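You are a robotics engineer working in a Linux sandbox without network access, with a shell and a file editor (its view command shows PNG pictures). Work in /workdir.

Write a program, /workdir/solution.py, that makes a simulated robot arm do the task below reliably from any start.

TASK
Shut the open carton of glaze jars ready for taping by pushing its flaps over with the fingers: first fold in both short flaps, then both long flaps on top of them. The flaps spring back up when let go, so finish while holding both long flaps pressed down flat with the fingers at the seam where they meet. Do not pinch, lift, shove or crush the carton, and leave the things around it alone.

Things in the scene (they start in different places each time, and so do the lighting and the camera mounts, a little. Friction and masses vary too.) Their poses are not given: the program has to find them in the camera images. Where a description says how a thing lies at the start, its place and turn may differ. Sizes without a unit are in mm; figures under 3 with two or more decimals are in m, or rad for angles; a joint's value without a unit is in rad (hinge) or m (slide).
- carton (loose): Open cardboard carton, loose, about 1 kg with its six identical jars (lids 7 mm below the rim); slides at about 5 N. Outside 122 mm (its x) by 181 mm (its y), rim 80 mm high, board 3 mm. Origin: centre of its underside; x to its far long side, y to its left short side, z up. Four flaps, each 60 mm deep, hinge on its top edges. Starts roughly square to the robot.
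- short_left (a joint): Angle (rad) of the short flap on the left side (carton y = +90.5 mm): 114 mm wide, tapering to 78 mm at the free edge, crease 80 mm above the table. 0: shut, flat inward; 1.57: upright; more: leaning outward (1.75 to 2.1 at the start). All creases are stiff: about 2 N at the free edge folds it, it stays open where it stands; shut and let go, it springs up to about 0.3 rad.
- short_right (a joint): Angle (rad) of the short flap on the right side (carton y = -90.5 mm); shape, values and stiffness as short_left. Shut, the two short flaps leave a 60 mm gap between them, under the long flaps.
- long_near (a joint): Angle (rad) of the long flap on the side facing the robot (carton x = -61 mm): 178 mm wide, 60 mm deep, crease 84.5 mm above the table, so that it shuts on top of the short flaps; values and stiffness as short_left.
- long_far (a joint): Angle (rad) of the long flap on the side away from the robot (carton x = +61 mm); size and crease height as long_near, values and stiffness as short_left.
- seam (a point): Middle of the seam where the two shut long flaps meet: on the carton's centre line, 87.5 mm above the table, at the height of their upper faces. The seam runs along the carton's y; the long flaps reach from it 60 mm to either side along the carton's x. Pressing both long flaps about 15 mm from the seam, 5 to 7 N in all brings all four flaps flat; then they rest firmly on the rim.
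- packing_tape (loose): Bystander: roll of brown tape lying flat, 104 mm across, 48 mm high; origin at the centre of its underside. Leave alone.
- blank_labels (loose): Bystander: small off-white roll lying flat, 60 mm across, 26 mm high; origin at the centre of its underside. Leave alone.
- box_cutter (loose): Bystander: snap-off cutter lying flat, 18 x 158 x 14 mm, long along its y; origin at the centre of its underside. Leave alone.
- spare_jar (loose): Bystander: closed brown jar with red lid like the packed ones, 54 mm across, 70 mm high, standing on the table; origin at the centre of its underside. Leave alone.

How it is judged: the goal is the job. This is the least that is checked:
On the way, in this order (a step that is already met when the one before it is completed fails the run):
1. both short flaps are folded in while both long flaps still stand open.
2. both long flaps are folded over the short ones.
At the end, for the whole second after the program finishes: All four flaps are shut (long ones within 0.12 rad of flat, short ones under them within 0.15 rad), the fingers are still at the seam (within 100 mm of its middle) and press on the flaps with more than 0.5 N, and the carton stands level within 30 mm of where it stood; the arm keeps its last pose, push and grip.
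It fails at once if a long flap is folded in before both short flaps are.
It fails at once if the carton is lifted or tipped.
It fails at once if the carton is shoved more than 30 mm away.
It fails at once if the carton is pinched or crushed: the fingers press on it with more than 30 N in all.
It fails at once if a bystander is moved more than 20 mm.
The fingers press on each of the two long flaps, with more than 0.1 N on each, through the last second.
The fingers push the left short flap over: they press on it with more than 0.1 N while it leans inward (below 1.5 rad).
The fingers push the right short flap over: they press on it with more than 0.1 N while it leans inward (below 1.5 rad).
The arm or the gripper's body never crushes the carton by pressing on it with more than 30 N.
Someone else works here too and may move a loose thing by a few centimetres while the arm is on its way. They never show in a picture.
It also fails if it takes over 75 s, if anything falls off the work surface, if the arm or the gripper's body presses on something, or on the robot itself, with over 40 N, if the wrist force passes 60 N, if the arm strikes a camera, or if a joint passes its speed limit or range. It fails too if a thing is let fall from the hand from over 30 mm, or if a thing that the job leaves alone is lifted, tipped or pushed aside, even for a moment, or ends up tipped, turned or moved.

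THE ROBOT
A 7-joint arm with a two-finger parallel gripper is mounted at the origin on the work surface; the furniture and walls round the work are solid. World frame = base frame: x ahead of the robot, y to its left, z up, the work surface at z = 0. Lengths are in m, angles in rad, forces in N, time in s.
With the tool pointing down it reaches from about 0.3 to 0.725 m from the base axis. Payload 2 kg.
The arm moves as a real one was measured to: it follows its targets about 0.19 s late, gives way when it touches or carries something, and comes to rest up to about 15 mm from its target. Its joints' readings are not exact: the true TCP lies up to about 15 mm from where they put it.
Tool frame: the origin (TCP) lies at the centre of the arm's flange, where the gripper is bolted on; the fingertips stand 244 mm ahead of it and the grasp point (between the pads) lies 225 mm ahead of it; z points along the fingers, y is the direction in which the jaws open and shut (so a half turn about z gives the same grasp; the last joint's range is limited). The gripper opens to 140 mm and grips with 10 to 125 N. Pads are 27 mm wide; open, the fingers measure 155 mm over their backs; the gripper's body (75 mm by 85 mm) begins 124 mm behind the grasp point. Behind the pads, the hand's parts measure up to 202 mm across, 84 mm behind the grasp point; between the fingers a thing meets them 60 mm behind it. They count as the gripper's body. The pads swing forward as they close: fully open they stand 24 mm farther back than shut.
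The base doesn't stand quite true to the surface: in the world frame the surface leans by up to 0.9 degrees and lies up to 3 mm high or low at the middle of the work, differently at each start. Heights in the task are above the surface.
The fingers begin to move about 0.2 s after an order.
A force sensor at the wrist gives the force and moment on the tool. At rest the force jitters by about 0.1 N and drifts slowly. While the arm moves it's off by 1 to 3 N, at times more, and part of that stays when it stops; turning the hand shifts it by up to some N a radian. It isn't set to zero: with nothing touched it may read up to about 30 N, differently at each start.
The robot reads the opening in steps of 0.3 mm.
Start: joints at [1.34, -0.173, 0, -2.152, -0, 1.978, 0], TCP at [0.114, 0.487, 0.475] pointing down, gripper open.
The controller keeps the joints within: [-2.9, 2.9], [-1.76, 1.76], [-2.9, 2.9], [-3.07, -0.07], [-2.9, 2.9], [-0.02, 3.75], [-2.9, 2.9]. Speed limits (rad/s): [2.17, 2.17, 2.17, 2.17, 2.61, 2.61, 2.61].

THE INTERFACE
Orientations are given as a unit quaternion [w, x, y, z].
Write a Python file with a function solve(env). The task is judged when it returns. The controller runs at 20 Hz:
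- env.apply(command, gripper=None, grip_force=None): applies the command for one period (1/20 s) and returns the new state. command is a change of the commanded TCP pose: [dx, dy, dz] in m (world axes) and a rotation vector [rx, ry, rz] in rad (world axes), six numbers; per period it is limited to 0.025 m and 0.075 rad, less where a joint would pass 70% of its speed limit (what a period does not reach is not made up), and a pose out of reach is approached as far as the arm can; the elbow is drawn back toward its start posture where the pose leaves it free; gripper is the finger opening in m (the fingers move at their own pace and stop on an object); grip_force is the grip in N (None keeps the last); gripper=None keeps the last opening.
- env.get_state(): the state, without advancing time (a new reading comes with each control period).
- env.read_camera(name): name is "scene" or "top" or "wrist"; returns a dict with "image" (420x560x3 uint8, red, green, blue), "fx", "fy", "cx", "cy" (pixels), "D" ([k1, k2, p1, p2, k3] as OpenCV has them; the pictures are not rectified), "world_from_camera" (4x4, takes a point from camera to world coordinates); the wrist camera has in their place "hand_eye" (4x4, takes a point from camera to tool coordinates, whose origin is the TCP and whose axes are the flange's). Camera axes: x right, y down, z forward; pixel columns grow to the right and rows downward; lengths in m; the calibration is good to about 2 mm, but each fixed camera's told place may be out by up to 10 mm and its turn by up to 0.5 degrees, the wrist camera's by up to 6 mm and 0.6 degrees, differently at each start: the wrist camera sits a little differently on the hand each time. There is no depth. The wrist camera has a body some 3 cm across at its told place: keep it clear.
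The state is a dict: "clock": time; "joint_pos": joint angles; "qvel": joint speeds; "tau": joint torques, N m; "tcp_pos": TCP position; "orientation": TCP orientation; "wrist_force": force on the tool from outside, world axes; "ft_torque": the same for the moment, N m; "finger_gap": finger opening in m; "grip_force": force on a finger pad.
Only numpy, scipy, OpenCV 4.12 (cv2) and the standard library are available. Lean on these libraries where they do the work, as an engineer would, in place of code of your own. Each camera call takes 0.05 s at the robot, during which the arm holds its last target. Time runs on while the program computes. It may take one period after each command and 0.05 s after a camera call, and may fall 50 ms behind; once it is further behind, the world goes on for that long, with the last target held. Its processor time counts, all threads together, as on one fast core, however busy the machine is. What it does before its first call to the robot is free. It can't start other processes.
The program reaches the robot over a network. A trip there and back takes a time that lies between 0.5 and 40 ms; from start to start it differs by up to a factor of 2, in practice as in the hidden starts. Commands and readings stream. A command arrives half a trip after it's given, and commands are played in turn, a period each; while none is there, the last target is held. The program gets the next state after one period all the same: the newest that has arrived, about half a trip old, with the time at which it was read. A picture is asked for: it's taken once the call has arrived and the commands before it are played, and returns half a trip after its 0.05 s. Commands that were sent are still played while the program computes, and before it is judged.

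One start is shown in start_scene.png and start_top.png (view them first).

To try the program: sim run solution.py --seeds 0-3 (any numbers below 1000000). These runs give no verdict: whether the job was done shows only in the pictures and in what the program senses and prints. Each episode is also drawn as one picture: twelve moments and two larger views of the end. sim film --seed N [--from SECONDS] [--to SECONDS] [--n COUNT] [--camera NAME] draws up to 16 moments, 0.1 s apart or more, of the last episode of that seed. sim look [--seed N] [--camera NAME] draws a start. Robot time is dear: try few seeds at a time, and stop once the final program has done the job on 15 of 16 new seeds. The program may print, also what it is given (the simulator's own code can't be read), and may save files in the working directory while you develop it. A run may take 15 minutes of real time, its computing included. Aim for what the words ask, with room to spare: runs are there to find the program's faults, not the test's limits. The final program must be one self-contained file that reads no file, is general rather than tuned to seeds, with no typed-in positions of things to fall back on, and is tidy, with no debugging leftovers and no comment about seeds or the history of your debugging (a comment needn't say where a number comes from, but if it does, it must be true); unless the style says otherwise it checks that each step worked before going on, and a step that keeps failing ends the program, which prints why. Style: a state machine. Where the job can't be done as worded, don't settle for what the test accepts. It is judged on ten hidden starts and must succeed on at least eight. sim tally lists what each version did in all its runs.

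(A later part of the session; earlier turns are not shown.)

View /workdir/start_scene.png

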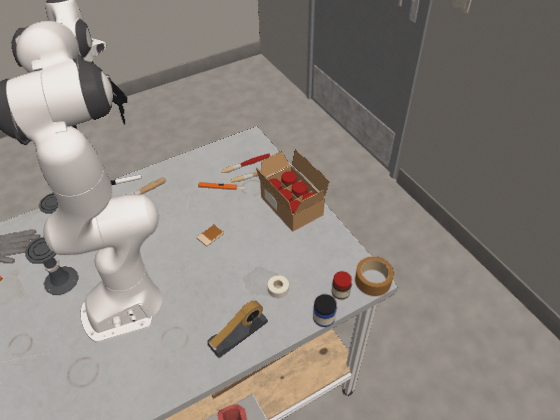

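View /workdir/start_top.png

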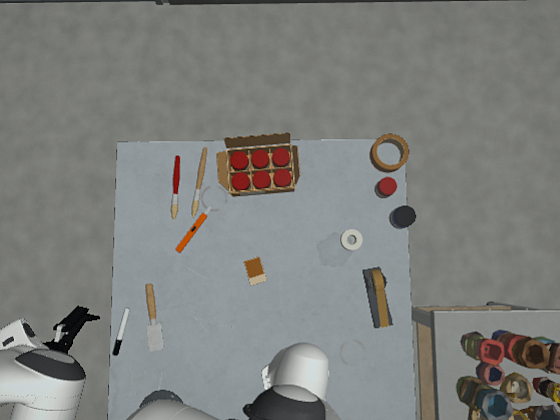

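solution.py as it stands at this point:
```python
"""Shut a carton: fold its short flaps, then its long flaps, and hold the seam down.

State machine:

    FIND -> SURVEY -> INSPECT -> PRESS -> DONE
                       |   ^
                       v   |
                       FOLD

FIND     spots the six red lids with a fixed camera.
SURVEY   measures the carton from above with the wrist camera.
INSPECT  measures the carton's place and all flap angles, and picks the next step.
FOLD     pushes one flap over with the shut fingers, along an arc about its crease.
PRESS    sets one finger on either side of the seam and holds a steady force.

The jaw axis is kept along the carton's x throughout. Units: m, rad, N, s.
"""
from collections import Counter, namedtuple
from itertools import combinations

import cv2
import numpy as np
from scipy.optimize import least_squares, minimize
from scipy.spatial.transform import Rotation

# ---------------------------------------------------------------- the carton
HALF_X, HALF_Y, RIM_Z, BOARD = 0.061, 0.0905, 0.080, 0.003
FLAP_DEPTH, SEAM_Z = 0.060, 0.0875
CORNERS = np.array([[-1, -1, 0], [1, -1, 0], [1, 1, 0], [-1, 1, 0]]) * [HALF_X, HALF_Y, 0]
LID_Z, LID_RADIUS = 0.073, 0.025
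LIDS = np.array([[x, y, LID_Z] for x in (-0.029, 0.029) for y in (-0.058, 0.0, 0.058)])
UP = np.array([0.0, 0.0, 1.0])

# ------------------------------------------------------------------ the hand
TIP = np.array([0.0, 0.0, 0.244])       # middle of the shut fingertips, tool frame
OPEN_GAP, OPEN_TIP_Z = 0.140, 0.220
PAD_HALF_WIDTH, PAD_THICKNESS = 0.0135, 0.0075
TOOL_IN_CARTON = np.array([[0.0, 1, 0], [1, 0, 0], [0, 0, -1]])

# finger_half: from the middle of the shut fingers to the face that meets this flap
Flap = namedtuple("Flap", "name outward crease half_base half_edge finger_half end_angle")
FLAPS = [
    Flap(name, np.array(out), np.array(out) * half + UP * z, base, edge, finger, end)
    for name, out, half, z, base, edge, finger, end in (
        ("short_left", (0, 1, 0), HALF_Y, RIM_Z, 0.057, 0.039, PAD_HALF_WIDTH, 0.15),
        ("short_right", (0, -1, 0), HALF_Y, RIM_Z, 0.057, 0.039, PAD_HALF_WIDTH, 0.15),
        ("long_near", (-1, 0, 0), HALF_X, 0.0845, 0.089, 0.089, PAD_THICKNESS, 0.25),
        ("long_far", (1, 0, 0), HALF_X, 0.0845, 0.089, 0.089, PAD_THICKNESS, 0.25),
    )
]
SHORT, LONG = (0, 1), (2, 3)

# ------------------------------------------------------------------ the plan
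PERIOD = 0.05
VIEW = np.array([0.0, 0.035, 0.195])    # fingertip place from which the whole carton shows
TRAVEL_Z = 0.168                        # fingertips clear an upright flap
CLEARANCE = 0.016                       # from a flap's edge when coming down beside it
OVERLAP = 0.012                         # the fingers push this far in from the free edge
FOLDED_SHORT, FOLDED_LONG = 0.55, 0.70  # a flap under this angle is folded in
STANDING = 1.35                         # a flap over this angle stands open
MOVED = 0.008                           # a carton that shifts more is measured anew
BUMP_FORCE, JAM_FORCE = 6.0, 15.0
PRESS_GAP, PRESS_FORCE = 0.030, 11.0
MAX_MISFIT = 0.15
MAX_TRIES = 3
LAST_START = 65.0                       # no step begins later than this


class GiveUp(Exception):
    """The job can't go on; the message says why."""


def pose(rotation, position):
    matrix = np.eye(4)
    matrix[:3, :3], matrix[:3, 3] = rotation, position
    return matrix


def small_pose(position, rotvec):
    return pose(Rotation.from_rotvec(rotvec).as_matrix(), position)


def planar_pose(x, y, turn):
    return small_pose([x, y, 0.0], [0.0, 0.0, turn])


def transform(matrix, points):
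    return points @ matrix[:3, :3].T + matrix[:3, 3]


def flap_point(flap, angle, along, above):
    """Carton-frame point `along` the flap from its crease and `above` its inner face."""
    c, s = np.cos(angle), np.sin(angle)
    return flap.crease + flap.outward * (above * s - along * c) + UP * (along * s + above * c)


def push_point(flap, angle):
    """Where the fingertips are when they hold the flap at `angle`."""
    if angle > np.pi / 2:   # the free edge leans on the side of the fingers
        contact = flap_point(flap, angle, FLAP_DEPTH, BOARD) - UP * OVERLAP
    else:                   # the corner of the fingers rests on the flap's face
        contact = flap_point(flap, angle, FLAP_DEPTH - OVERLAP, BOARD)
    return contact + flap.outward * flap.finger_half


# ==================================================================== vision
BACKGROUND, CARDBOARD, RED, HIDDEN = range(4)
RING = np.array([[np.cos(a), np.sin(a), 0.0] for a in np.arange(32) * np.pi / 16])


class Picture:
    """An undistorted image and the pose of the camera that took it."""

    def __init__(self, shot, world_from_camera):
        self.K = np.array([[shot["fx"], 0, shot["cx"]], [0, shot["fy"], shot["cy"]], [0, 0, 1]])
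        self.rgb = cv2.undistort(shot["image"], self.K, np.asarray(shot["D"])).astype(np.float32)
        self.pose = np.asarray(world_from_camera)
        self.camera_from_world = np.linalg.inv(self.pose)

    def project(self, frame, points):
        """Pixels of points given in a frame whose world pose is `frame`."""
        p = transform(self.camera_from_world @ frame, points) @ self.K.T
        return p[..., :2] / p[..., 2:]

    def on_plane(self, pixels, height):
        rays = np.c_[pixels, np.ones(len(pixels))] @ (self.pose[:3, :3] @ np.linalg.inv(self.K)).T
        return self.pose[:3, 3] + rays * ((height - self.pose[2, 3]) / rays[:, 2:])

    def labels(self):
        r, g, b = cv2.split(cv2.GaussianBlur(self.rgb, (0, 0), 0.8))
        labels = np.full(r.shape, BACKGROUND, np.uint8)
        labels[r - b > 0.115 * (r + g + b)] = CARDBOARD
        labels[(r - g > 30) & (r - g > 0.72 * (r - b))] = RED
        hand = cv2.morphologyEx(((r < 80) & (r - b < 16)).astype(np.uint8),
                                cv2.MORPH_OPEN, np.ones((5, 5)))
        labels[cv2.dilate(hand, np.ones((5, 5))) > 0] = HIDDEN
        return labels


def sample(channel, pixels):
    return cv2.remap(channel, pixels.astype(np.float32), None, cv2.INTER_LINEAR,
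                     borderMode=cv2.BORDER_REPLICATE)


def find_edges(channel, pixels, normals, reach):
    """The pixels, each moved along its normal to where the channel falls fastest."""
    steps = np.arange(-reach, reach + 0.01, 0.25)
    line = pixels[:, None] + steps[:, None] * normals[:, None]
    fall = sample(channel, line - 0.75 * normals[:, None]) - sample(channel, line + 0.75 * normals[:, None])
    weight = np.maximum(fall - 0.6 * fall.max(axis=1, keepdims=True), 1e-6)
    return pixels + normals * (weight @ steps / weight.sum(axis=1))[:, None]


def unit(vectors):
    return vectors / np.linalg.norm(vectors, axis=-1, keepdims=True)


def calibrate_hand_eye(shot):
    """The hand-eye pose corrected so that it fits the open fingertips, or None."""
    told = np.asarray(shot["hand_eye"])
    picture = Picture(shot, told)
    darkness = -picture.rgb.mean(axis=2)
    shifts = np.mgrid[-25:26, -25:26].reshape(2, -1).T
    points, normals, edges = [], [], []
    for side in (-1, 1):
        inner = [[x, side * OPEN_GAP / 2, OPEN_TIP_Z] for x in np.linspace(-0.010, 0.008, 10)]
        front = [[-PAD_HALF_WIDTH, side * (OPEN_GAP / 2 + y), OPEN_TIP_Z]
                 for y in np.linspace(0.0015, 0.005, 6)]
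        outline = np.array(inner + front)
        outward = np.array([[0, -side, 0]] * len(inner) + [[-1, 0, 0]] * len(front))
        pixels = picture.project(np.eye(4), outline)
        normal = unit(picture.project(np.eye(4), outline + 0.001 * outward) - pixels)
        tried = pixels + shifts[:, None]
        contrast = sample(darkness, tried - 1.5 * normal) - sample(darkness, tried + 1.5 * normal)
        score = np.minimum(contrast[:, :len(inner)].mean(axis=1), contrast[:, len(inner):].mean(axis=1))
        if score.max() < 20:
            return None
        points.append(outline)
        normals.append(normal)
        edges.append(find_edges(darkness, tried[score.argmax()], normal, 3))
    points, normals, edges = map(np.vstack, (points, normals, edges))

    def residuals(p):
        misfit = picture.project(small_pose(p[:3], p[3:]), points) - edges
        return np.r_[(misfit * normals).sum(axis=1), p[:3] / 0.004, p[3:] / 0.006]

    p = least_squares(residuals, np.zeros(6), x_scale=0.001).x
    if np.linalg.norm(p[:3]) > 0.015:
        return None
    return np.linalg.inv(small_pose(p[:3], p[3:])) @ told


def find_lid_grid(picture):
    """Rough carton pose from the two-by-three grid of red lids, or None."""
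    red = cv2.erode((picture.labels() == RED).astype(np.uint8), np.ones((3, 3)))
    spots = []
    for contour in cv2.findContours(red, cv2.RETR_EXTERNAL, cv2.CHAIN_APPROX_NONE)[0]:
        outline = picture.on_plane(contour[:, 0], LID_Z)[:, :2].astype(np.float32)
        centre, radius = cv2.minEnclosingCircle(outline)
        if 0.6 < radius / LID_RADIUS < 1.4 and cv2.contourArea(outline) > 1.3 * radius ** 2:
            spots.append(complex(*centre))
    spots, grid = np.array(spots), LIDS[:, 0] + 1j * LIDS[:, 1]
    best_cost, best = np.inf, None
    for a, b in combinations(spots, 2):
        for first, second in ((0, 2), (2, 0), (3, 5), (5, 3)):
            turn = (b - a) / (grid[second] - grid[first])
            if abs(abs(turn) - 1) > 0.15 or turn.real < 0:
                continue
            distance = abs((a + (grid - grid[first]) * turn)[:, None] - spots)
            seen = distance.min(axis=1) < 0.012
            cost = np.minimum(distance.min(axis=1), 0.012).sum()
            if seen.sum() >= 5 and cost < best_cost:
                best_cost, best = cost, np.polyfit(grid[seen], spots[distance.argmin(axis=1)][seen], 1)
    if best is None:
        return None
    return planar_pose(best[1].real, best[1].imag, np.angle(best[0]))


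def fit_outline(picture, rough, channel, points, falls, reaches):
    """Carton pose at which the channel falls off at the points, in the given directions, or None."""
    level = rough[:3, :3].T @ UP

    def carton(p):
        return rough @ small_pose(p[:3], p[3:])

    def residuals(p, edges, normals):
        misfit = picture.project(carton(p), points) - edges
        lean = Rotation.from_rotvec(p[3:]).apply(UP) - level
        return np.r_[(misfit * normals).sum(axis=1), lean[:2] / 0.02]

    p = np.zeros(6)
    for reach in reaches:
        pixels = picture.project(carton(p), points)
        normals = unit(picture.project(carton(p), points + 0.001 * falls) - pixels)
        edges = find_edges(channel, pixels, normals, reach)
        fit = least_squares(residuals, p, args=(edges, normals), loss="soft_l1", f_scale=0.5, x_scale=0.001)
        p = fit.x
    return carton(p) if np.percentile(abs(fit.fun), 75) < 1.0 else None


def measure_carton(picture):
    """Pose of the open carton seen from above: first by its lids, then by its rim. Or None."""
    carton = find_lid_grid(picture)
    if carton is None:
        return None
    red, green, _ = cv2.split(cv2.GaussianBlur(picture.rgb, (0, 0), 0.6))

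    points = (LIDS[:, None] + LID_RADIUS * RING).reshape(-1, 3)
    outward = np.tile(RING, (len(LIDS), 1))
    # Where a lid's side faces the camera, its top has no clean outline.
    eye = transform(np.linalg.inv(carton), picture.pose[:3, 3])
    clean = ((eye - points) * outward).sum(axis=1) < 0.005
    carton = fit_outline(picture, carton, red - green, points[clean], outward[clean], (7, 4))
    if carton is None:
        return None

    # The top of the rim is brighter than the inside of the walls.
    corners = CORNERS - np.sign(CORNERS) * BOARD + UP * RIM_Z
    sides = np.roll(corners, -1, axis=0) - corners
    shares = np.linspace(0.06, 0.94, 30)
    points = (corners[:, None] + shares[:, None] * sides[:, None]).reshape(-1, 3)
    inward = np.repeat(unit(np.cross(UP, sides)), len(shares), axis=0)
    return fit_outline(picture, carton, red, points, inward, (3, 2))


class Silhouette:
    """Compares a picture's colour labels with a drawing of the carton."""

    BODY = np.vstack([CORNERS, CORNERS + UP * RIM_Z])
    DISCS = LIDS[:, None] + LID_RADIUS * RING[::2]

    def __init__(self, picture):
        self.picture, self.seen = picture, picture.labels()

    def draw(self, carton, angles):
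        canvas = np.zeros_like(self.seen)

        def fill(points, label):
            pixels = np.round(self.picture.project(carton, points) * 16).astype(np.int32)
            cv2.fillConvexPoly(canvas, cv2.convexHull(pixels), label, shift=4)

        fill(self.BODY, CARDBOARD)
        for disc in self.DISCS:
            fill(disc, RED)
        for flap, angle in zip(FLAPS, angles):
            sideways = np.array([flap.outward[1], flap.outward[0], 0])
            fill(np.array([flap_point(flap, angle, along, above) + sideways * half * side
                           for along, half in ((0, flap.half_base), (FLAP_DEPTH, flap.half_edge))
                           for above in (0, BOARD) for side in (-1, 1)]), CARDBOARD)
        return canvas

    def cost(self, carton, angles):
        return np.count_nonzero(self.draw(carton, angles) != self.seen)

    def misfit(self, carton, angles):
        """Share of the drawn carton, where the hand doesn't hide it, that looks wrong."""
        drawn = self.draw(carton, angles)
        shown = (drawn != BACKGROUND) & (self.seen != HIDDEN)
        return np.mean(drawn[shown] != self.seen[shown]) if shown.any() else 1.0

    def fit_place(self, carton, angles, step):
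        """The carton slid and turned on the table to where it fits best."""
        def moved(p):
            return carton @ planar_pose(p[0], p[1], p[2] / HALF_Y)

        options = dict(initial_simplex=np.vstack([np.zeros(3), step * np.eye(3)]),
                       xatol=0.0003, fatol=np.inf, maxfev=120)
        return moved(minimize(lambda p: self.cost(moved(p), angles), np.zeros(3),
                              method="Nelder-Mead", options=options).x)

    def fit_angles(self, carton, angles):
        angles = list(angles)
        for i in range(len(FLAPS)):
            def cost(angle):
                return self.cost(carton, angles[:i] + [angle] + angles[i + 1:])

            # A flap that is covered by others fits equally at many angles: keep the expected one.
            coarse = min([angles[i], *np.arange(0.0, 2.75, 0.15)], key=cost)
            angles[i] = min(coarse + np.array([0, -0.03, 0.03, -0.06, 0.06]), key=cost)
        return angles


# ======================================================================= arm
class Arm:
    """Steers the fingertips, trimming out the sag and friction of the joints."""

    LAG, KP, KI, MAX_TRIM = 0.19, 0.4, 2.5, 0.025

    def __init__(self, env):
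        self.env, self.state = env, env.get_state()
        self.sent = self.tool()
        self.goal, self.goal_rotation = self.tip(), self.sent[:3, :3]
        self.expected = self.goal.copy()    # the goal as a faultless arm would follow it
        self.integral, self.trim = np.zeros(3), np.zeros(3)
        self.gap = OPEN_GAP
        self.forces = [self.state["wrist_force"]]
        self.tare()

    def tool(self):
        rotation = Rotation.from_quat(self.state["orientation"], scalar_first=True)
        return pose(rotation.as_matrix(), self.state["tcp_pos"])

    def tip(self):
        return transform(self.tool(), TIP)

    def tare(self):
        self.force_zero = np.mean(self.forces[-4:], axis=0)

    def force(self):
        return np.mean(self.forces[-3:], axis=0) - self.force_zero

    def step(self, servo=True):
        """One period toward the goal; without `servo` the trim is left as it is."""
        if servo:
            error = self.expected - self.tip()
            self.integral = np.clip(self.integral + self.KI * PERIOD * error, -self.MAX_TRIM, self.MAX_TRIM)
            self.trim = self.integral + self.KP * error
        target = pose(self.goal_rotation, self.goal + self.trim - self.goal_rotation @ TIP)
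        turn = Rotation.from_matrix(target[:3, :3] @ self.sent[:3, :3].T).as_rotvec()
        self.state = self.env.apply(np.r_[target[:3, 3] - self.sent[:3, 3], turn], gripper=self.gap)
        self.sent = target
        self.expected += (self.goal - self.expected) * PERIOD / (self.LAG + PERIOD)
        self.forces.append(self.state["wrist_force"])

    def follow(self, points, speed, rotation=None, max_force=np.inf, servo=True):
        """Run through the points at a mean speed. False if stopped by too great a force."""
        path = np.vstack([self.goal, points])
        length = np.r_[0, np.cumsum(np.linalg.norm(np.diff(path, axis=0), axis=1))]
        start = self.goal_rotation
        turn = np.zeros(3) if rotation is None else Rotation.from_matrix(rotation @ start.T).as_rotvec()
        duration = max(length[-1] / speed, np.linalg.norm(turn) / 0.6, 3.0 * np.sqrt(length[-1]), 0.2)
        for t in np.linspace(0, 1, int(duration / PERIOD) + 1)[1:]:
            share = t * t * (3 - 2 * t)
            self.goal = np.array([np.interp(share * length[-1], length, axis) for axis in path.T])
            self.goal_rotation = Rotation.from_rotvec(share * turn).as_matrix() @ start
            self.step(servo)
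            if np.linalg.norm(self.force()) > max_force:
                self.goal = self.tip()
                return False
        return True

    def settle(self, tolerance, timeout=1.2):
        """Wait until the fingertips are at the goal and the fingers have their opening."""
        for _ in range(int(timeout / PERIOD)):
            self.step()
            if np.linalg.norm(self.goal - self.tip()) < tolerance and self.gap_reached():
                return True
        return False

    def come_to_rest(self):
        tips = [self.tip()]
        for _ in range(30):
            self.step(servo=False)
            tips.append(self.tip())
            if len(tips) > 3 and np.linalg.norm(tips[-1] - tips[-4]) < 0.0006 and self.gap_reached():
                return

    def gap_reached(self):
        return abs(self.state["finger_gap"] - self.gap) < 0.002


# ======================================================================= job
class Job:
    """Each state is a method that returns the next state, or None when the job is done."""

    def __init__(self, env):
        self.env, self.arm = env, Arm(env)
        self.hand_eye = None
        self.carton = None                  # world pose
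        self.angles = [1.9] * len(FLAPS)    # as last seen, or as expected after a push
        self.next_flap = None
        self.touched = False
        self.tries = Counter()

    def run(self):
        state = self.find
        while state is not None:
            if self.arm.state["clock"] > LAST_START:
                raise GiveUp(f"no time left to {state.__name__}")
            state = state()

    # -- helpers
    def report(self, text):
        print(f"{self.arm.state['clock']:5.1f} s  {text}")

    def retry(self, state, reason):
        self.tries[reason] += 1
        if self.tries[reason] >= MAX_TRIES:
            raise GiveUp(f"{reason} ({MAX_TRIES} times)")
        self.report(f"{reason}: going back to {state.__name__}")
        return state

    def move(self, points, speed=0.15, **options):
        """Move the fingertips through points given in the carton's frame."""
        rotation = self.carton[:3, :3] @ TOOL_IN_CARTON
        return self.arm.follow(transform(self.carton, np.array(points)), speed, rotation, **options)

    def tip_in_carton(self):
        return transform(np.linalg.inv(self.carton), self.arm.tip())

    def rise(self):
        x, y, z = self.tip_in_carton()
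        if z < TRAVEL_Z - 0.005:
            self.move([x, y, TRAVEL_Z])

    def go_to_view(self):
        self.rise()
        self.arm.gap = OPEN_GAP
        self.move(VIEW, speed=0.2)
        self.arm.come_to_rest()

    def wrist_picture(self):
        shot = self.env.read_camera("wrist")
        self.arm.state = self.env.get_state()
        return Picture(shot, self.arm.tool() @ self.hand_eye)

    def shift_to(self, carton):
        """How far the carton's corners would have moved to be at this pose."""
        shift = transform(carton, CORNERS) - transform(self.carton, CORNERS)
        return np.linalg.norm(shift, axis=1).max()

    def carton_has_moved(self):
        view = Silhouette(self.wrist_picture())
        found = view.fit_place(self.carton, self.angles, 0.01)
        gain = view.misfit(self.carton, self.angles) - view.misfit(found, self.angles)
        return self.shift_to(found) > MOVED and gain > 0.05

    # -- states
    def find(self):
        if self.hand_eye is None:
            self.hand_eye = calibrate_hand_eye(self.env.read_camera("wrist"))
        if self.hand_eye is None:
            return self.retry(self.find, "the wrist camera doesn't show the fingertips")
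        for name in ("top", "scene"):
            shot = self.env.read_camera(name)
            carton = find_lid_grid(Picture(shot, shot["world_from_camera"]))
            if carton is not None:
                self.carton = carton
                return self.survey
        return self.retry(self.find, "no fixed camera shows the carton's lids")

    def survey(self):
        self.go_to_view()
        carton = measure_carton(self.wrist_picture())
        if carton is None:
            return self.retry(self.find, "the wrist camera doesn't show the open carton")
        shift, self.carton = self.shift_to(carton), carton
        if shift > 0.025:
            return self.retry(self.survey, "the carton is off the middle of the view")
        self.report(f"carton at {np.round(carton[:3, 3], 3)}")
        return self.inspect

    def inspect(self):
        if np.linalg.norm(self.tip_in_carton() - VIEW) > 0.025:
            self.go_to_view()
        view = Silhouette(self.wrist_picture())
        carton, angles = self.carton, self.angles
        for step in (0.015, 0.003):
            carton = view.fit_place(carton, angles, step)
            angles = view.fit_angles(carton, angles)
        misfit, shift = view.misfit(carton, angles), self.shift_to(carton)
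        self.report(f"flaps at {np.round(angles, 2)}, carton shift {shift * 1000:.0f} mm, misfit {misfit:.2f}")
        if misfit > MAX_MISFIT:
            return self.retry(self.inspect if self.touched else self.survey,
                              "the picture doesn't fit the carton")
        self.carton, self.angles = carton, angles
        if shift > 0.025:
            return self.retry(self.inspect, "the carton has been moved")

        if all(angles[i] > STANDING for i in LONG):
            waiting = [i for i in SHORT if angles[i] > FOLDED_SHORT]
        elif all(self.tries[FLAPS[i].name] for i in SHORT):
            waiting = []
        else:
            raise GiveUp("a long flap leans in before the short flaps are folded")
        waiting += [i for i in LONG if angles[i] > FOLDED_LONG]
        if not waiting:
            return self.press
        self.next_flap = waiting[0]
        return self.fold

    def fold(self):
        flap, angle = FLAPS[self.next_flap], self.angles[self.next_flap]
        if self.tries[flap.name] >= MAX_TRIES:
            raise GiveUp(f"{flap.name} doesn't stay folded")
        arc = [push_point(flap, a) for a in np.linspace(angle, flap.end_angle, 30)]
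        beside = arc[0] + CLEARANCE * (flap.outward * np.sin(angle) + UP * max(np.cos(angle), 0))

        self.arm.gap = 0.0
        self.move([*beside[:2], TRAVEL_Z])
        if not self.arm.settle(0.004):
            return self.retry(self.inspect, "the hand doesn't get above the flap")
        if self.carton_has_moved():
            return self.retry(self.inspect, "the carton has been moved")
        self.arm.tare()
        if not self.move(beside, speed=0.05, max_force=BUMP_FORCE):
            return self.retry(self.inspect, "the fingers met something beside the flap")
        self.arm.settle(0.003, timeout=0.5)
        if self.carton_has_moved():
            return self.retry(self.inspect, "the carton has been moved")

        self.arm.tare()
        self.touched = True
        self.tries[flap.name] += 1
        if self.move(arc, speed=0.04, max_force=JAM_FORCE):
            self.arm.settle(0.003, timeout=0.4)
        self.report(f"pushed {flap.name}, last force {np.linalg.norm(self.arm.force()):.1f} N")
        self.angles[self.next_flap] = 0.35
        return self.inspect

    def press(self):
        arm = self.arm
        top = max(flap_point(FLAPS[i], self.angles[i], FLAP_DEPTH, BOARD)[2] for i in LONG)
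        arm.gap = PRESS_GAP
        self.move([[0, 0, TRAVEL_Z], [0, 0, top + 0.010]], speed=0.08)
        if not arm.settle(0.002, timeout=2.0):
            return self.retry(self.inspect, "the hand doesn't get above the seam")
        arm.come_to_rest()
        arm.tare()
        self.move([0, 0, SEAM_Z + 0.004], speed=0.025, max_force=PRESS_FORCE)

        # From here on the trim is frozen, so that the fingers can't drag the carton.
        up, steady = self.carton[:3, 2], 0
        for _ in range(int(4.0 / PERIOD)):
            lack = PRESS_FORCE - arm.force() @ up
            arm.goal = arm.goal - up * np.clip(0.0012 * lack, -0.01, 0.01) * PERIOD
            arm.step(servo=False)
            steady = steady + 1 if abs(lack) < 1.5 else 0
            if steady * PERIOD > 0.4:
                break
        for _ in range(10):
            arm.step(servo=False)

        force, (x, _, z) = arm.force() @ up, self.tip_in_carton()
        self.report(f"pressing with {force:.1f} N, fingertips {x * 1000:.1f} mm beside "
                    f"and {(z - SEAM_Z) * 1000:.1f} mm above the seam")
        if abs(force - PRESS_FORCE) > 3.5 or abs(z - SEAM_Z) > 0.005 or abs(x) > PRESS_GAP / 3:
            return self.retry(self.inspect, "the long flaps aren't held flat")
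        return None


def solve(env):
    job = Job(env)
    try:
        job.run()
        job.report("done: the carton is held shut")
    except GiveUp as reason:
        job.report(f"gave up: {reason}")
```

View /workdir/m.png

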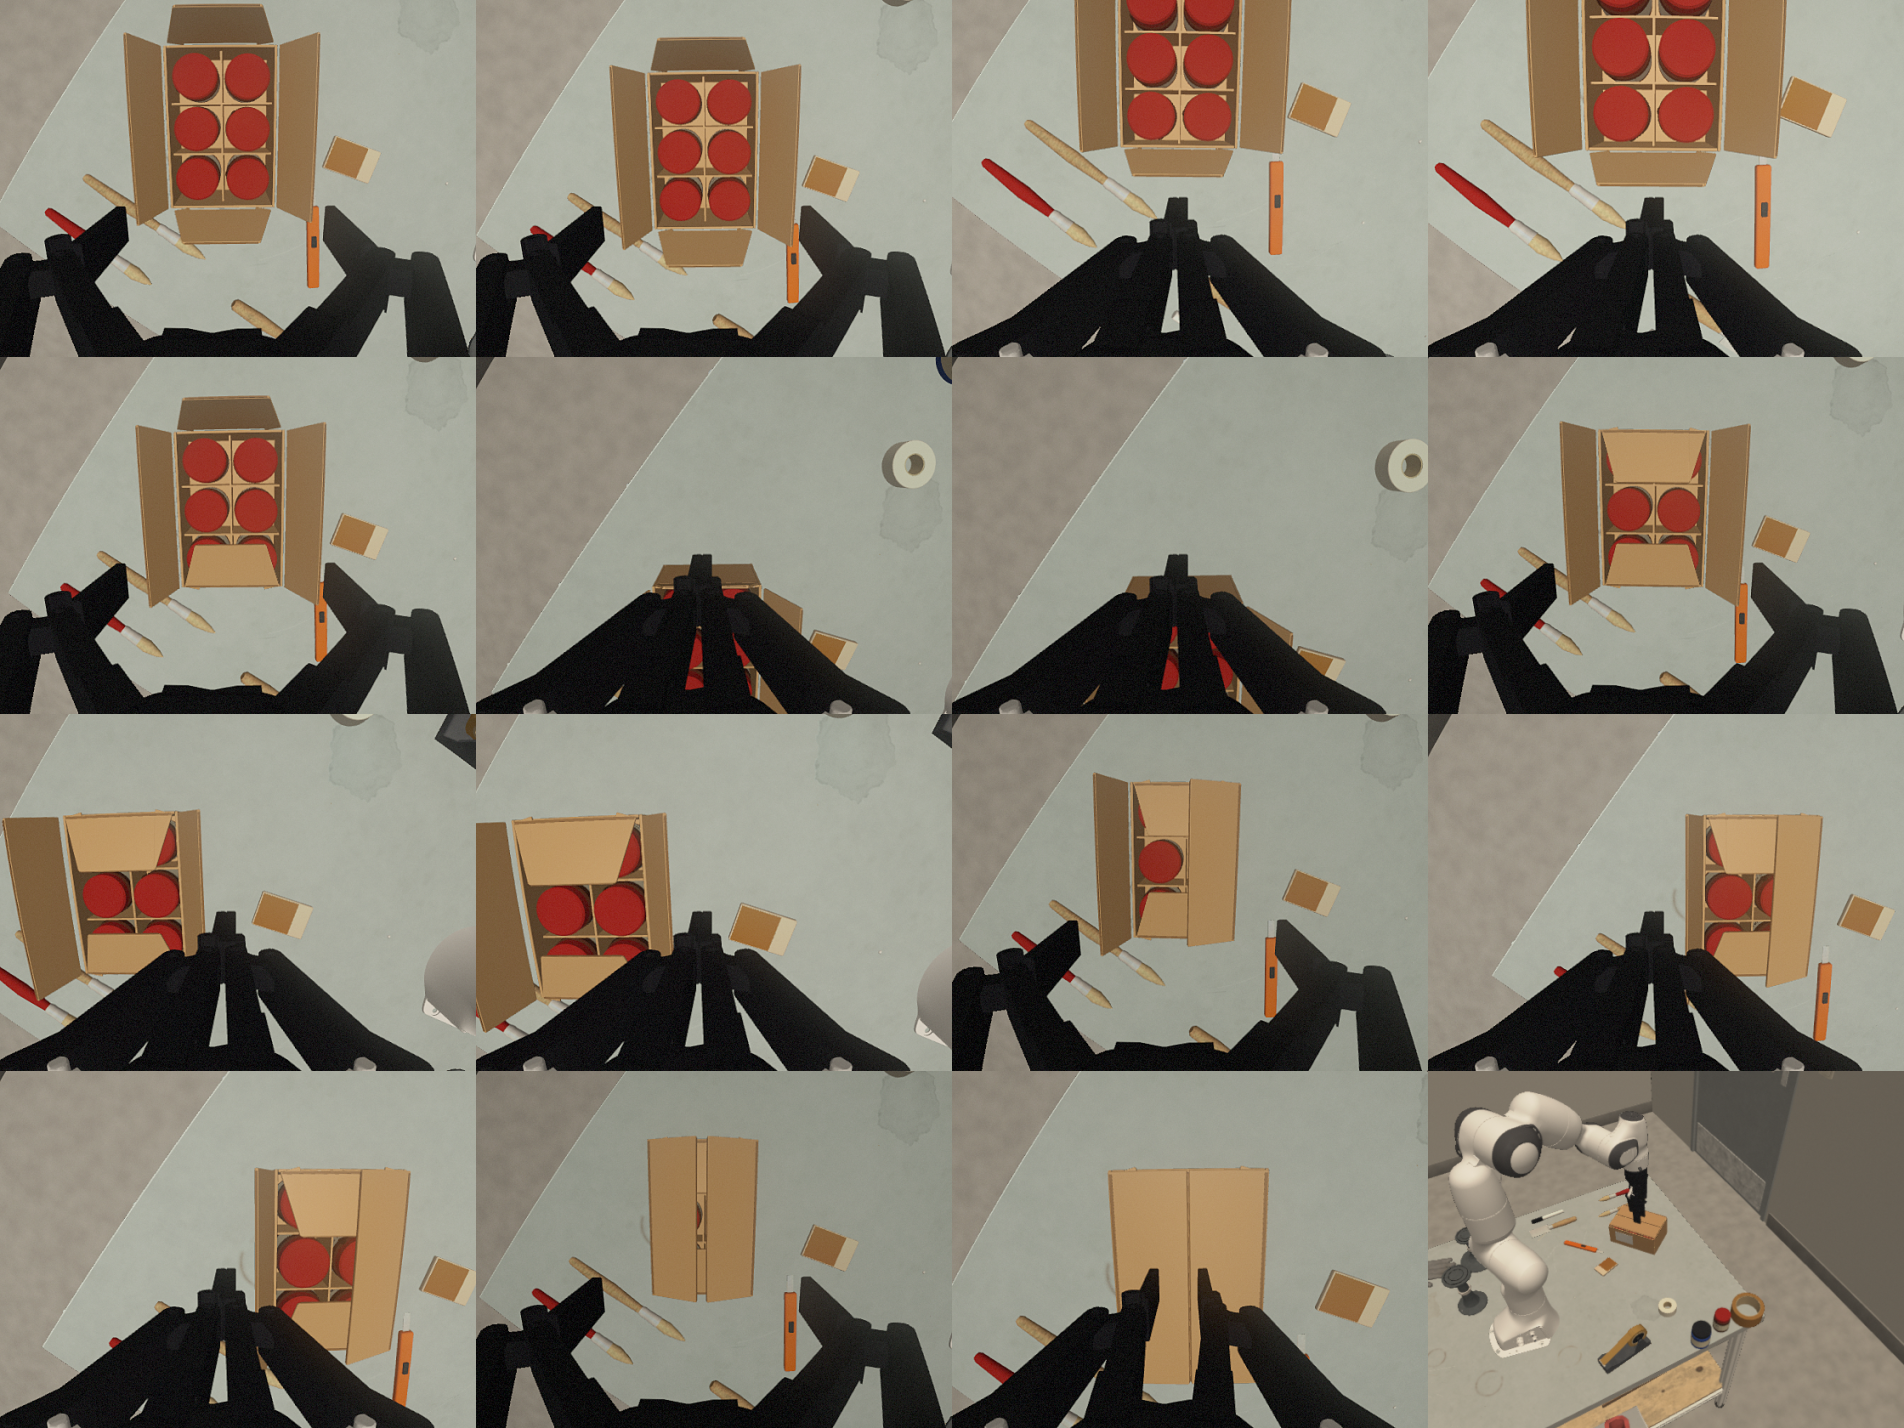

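```bash
cd /workdir; python3 - <<'E'
s=open('solution.py').read()
s=s.replace("PERIOD / (self.LAG + PERIOD)","PERIOD / self.LAG")
s=s.replace("CLEARANCE = 0.016 ","CLEARANCE = 0.020 ").replace("0.030, 11.0","0.030, 12.0")
s=s.replace("angles[i] = min(coarse + np.array([0, -0.03, 0.03, -0.06, 0.06]), key=cost)","angles[i] = min(np.maximum(coarse + np.array([0, -0.03, 0.03, -0.06, 0.06]), 0), key=cost)")
s=s.replace('''        self.move([0, 0, SEAM_Z + 0.004], speed=0.025, max_force=PRESS_FORCE)
''','''        self.move([0, 0, SEAM_Z - 0.004], speed=0.012, max_force=PRESS_FORCE - 2.0)
''')
s=s.replace("np.clip(0.0012 * lack, -0.01, 0.01)","np.clip(0.0015 * lack, -0.01, 0.01)").replace("abs(lack) < 1.5","abs(lack) < 1.0")
s=s.replace("max_force=np.inf, servo=True):","max_force=np.inf):").replace("            self.step(servo)\n","            self.step()\n")
open('solution.py','w').write(s)
E
cat solution.py dev/tail.py > dev/logged.py; sim run dev/logged.py --seeds 2-5
```

```text
seed 2: ran (42.82 s, 0.54 s of it while the program computed)
  peaks (forces smoothed over 0.04 s; joint_speed as a share of its limit): {'wrist_N': 19.22, 'joint_speed': 0.31}
  printed:
      3.8 s  carton at [ 0.54  -0.014  0.002]
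      3.8 s  flaps at [1.95 1.98 1.8  1.74], carton shift 1 mm, misfit 0.06
      9.3 s  pushed short_left, last force 1.5 N
     11.2 s  flaps at [0.35 1.98 1.8  1.74], carton shift 1 mm, misfit 0.07
     17.3 s  pushed short_right, last force 2.9 N
     19.6 s  flaps at [0.33 0.   1.8  1.74], carton shift 1 mm, misfit 0.07
     24.9 s  pushed long_near, last force 4.9 N
     27.1 s  flaps at [0.   0.   0.03 1.74], carton shift 1 mm, misfit 0.05
     32.9 s  pushed long_far, last force 6.5 N
     35.1 s  flaps at [0.93 0.27 0.   0.  ], carton shift 1 mm, misfit 0.03
     41.4 s  pressing with 11.4 N, fingertips 2.2 mm beside and -1.0 mm above the seam
     41.4 s  done: the carton is held shut
    he corr [-4.2  2.   0.7]
seed 3: ran (42.05 s, 0.6 s of it while the program computed)
  peaks (forces smoothed over 0.04 s; joint_speed as a share of its limit): {'wrist_N': 19.03, 'joint_speed': 0.3}
  printed:
      3.9 s  carton at [ 0.533 -0.039  0.001]
      3.9 s  flaps at [1.77 1.87 1.9  1.8 ], carton shift 1 mm, misfit 0.07
      9.1 s  pushed short_left, last force 1.8 N
     11.0 s  flaps at [0.35 1.87 1.9  1.8 ], carton shift 1 mm, misfit 0.06
     16.9 s  pushed short_right, last force 2.7 N
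     19.2 s  flaps at [0.35 0.   1.9  1.8 ], carton shift 0 mm, misfit 0.06
     24.6 s  pushed long_near, last force 5.6 N
     26.7 s  flaps at [0.   0.   0.03 1.8 ], carton shift 1 mm, misfit 0.05
     32.8 s  pushed long_far, last force 6.2 N
     34.7 s  flaps at [0.48 0.66 0.   0.  ], carton shift 1 mm, misfit 0.03
     40.6 s  pressing with 11.6 N, fingertips 2.3 mm beside and -0.5 mm above the seam
     40.6 s  done: the carton is held shut
    he corr [-0.4  0.7  4.4]
seed 4: ran (42.41 s, 0.52 s of it while the program computed)
  peaks (forces smoothed over 0.04 s; joint_speed as a share of its limit): {'wrist_N': 18.4, 'joint_speed': 0.32}
  printed:
      3.2 s  carton at [0.534 0.141 0.004]
      3.3 s  flaps at [1.95 1.87 2.01 1.8 ], carton shift 1 mm, misfit 0.06
      9.3 s  pushed short_left, last force 3.3 N
     11.3 s  flaps at [0.32 1.84 2.01 1.8 ], carton shift 1 mm, misfit 0.06
     16.7 s  pushed short_right, last force 2.5 N
     19.0 s  flaps at [0.3  0.   2.01 1.8 ], carton shift 1 mm, misfit 0.06
     24.7 s  pushed long_near, last force 5.9 N
     26.8 s  flaps at [0.   0.09 0.06 1.8 ], carton shift 1 mm, misfit 0.05
     32.9 s  pushed long_far, last force 6.0 N
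     34.8 s  flaps at [1.23 0.09 0.   0.  ], carton shift 2 mm, misfit 0.03
     41.0 s  pressing with 11.7 N, fingertips 2.2 mm beside and -0.6 mm above the seam
     41.0 s  done: the carton is held shut
    he corr [ 0.7  0.7 -2.8]
seed 5: ran (41.88 s, 0.51 s of it while the program computed)
  peaks (forces smoothed over 0.04 s; joint_speed as a share of its limit): {'wrist_N': 11.88, 'joint_speed': 0.29}
  printed:
      3.4 s  carton at [0.512 0.065 0.001]
      3.5 s  flaps at [1.77 1.87 1.87 1.77], carton shift 1 mm, misfit 0.12
      8.9 s  pushed short_left, last force 2.0 N
     10.8 s  flaps at [0.32 1.87 1.87 1.77], carton shift 0 mm, misfit 0.12
     16.9 s  pushed short_right, last force 3.7 N
     18.9 s  flaps at [0.32 0.03 1.87 1.77], carton shift 0 mm, misfit 0.11
     24.2 s  pushed long_near, last force 5.1 N
     26.3 s  flaps at [0.   0.   0.3  1.74], carton shift 2 mm, misfit 0.08
     32.2 s  pushed long_far, last force 6.0 N
     34.3 s  flaps at [0.   0.   0.3  0.24], carton shift 1 mm, misfit 0.05
     40.5 s  pressing with 12.0 N, fingertips 2.2 mm beside and 0.1 mm above the seam
     40.5 s  done: the carton is held shut
    he corr [ 3.6  2.3 -0.3]
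seed 2 drawn, picture: /workdir/pics/film_7_2.png
seed 3 drawn, picture: /workdir/pics/film_7_3.png
seed 4 drawn, picture: /workdir/pics/film_7_4.png
seed 5 drawn, picture: /workdir/pics/film_7_5.png
4 run
```

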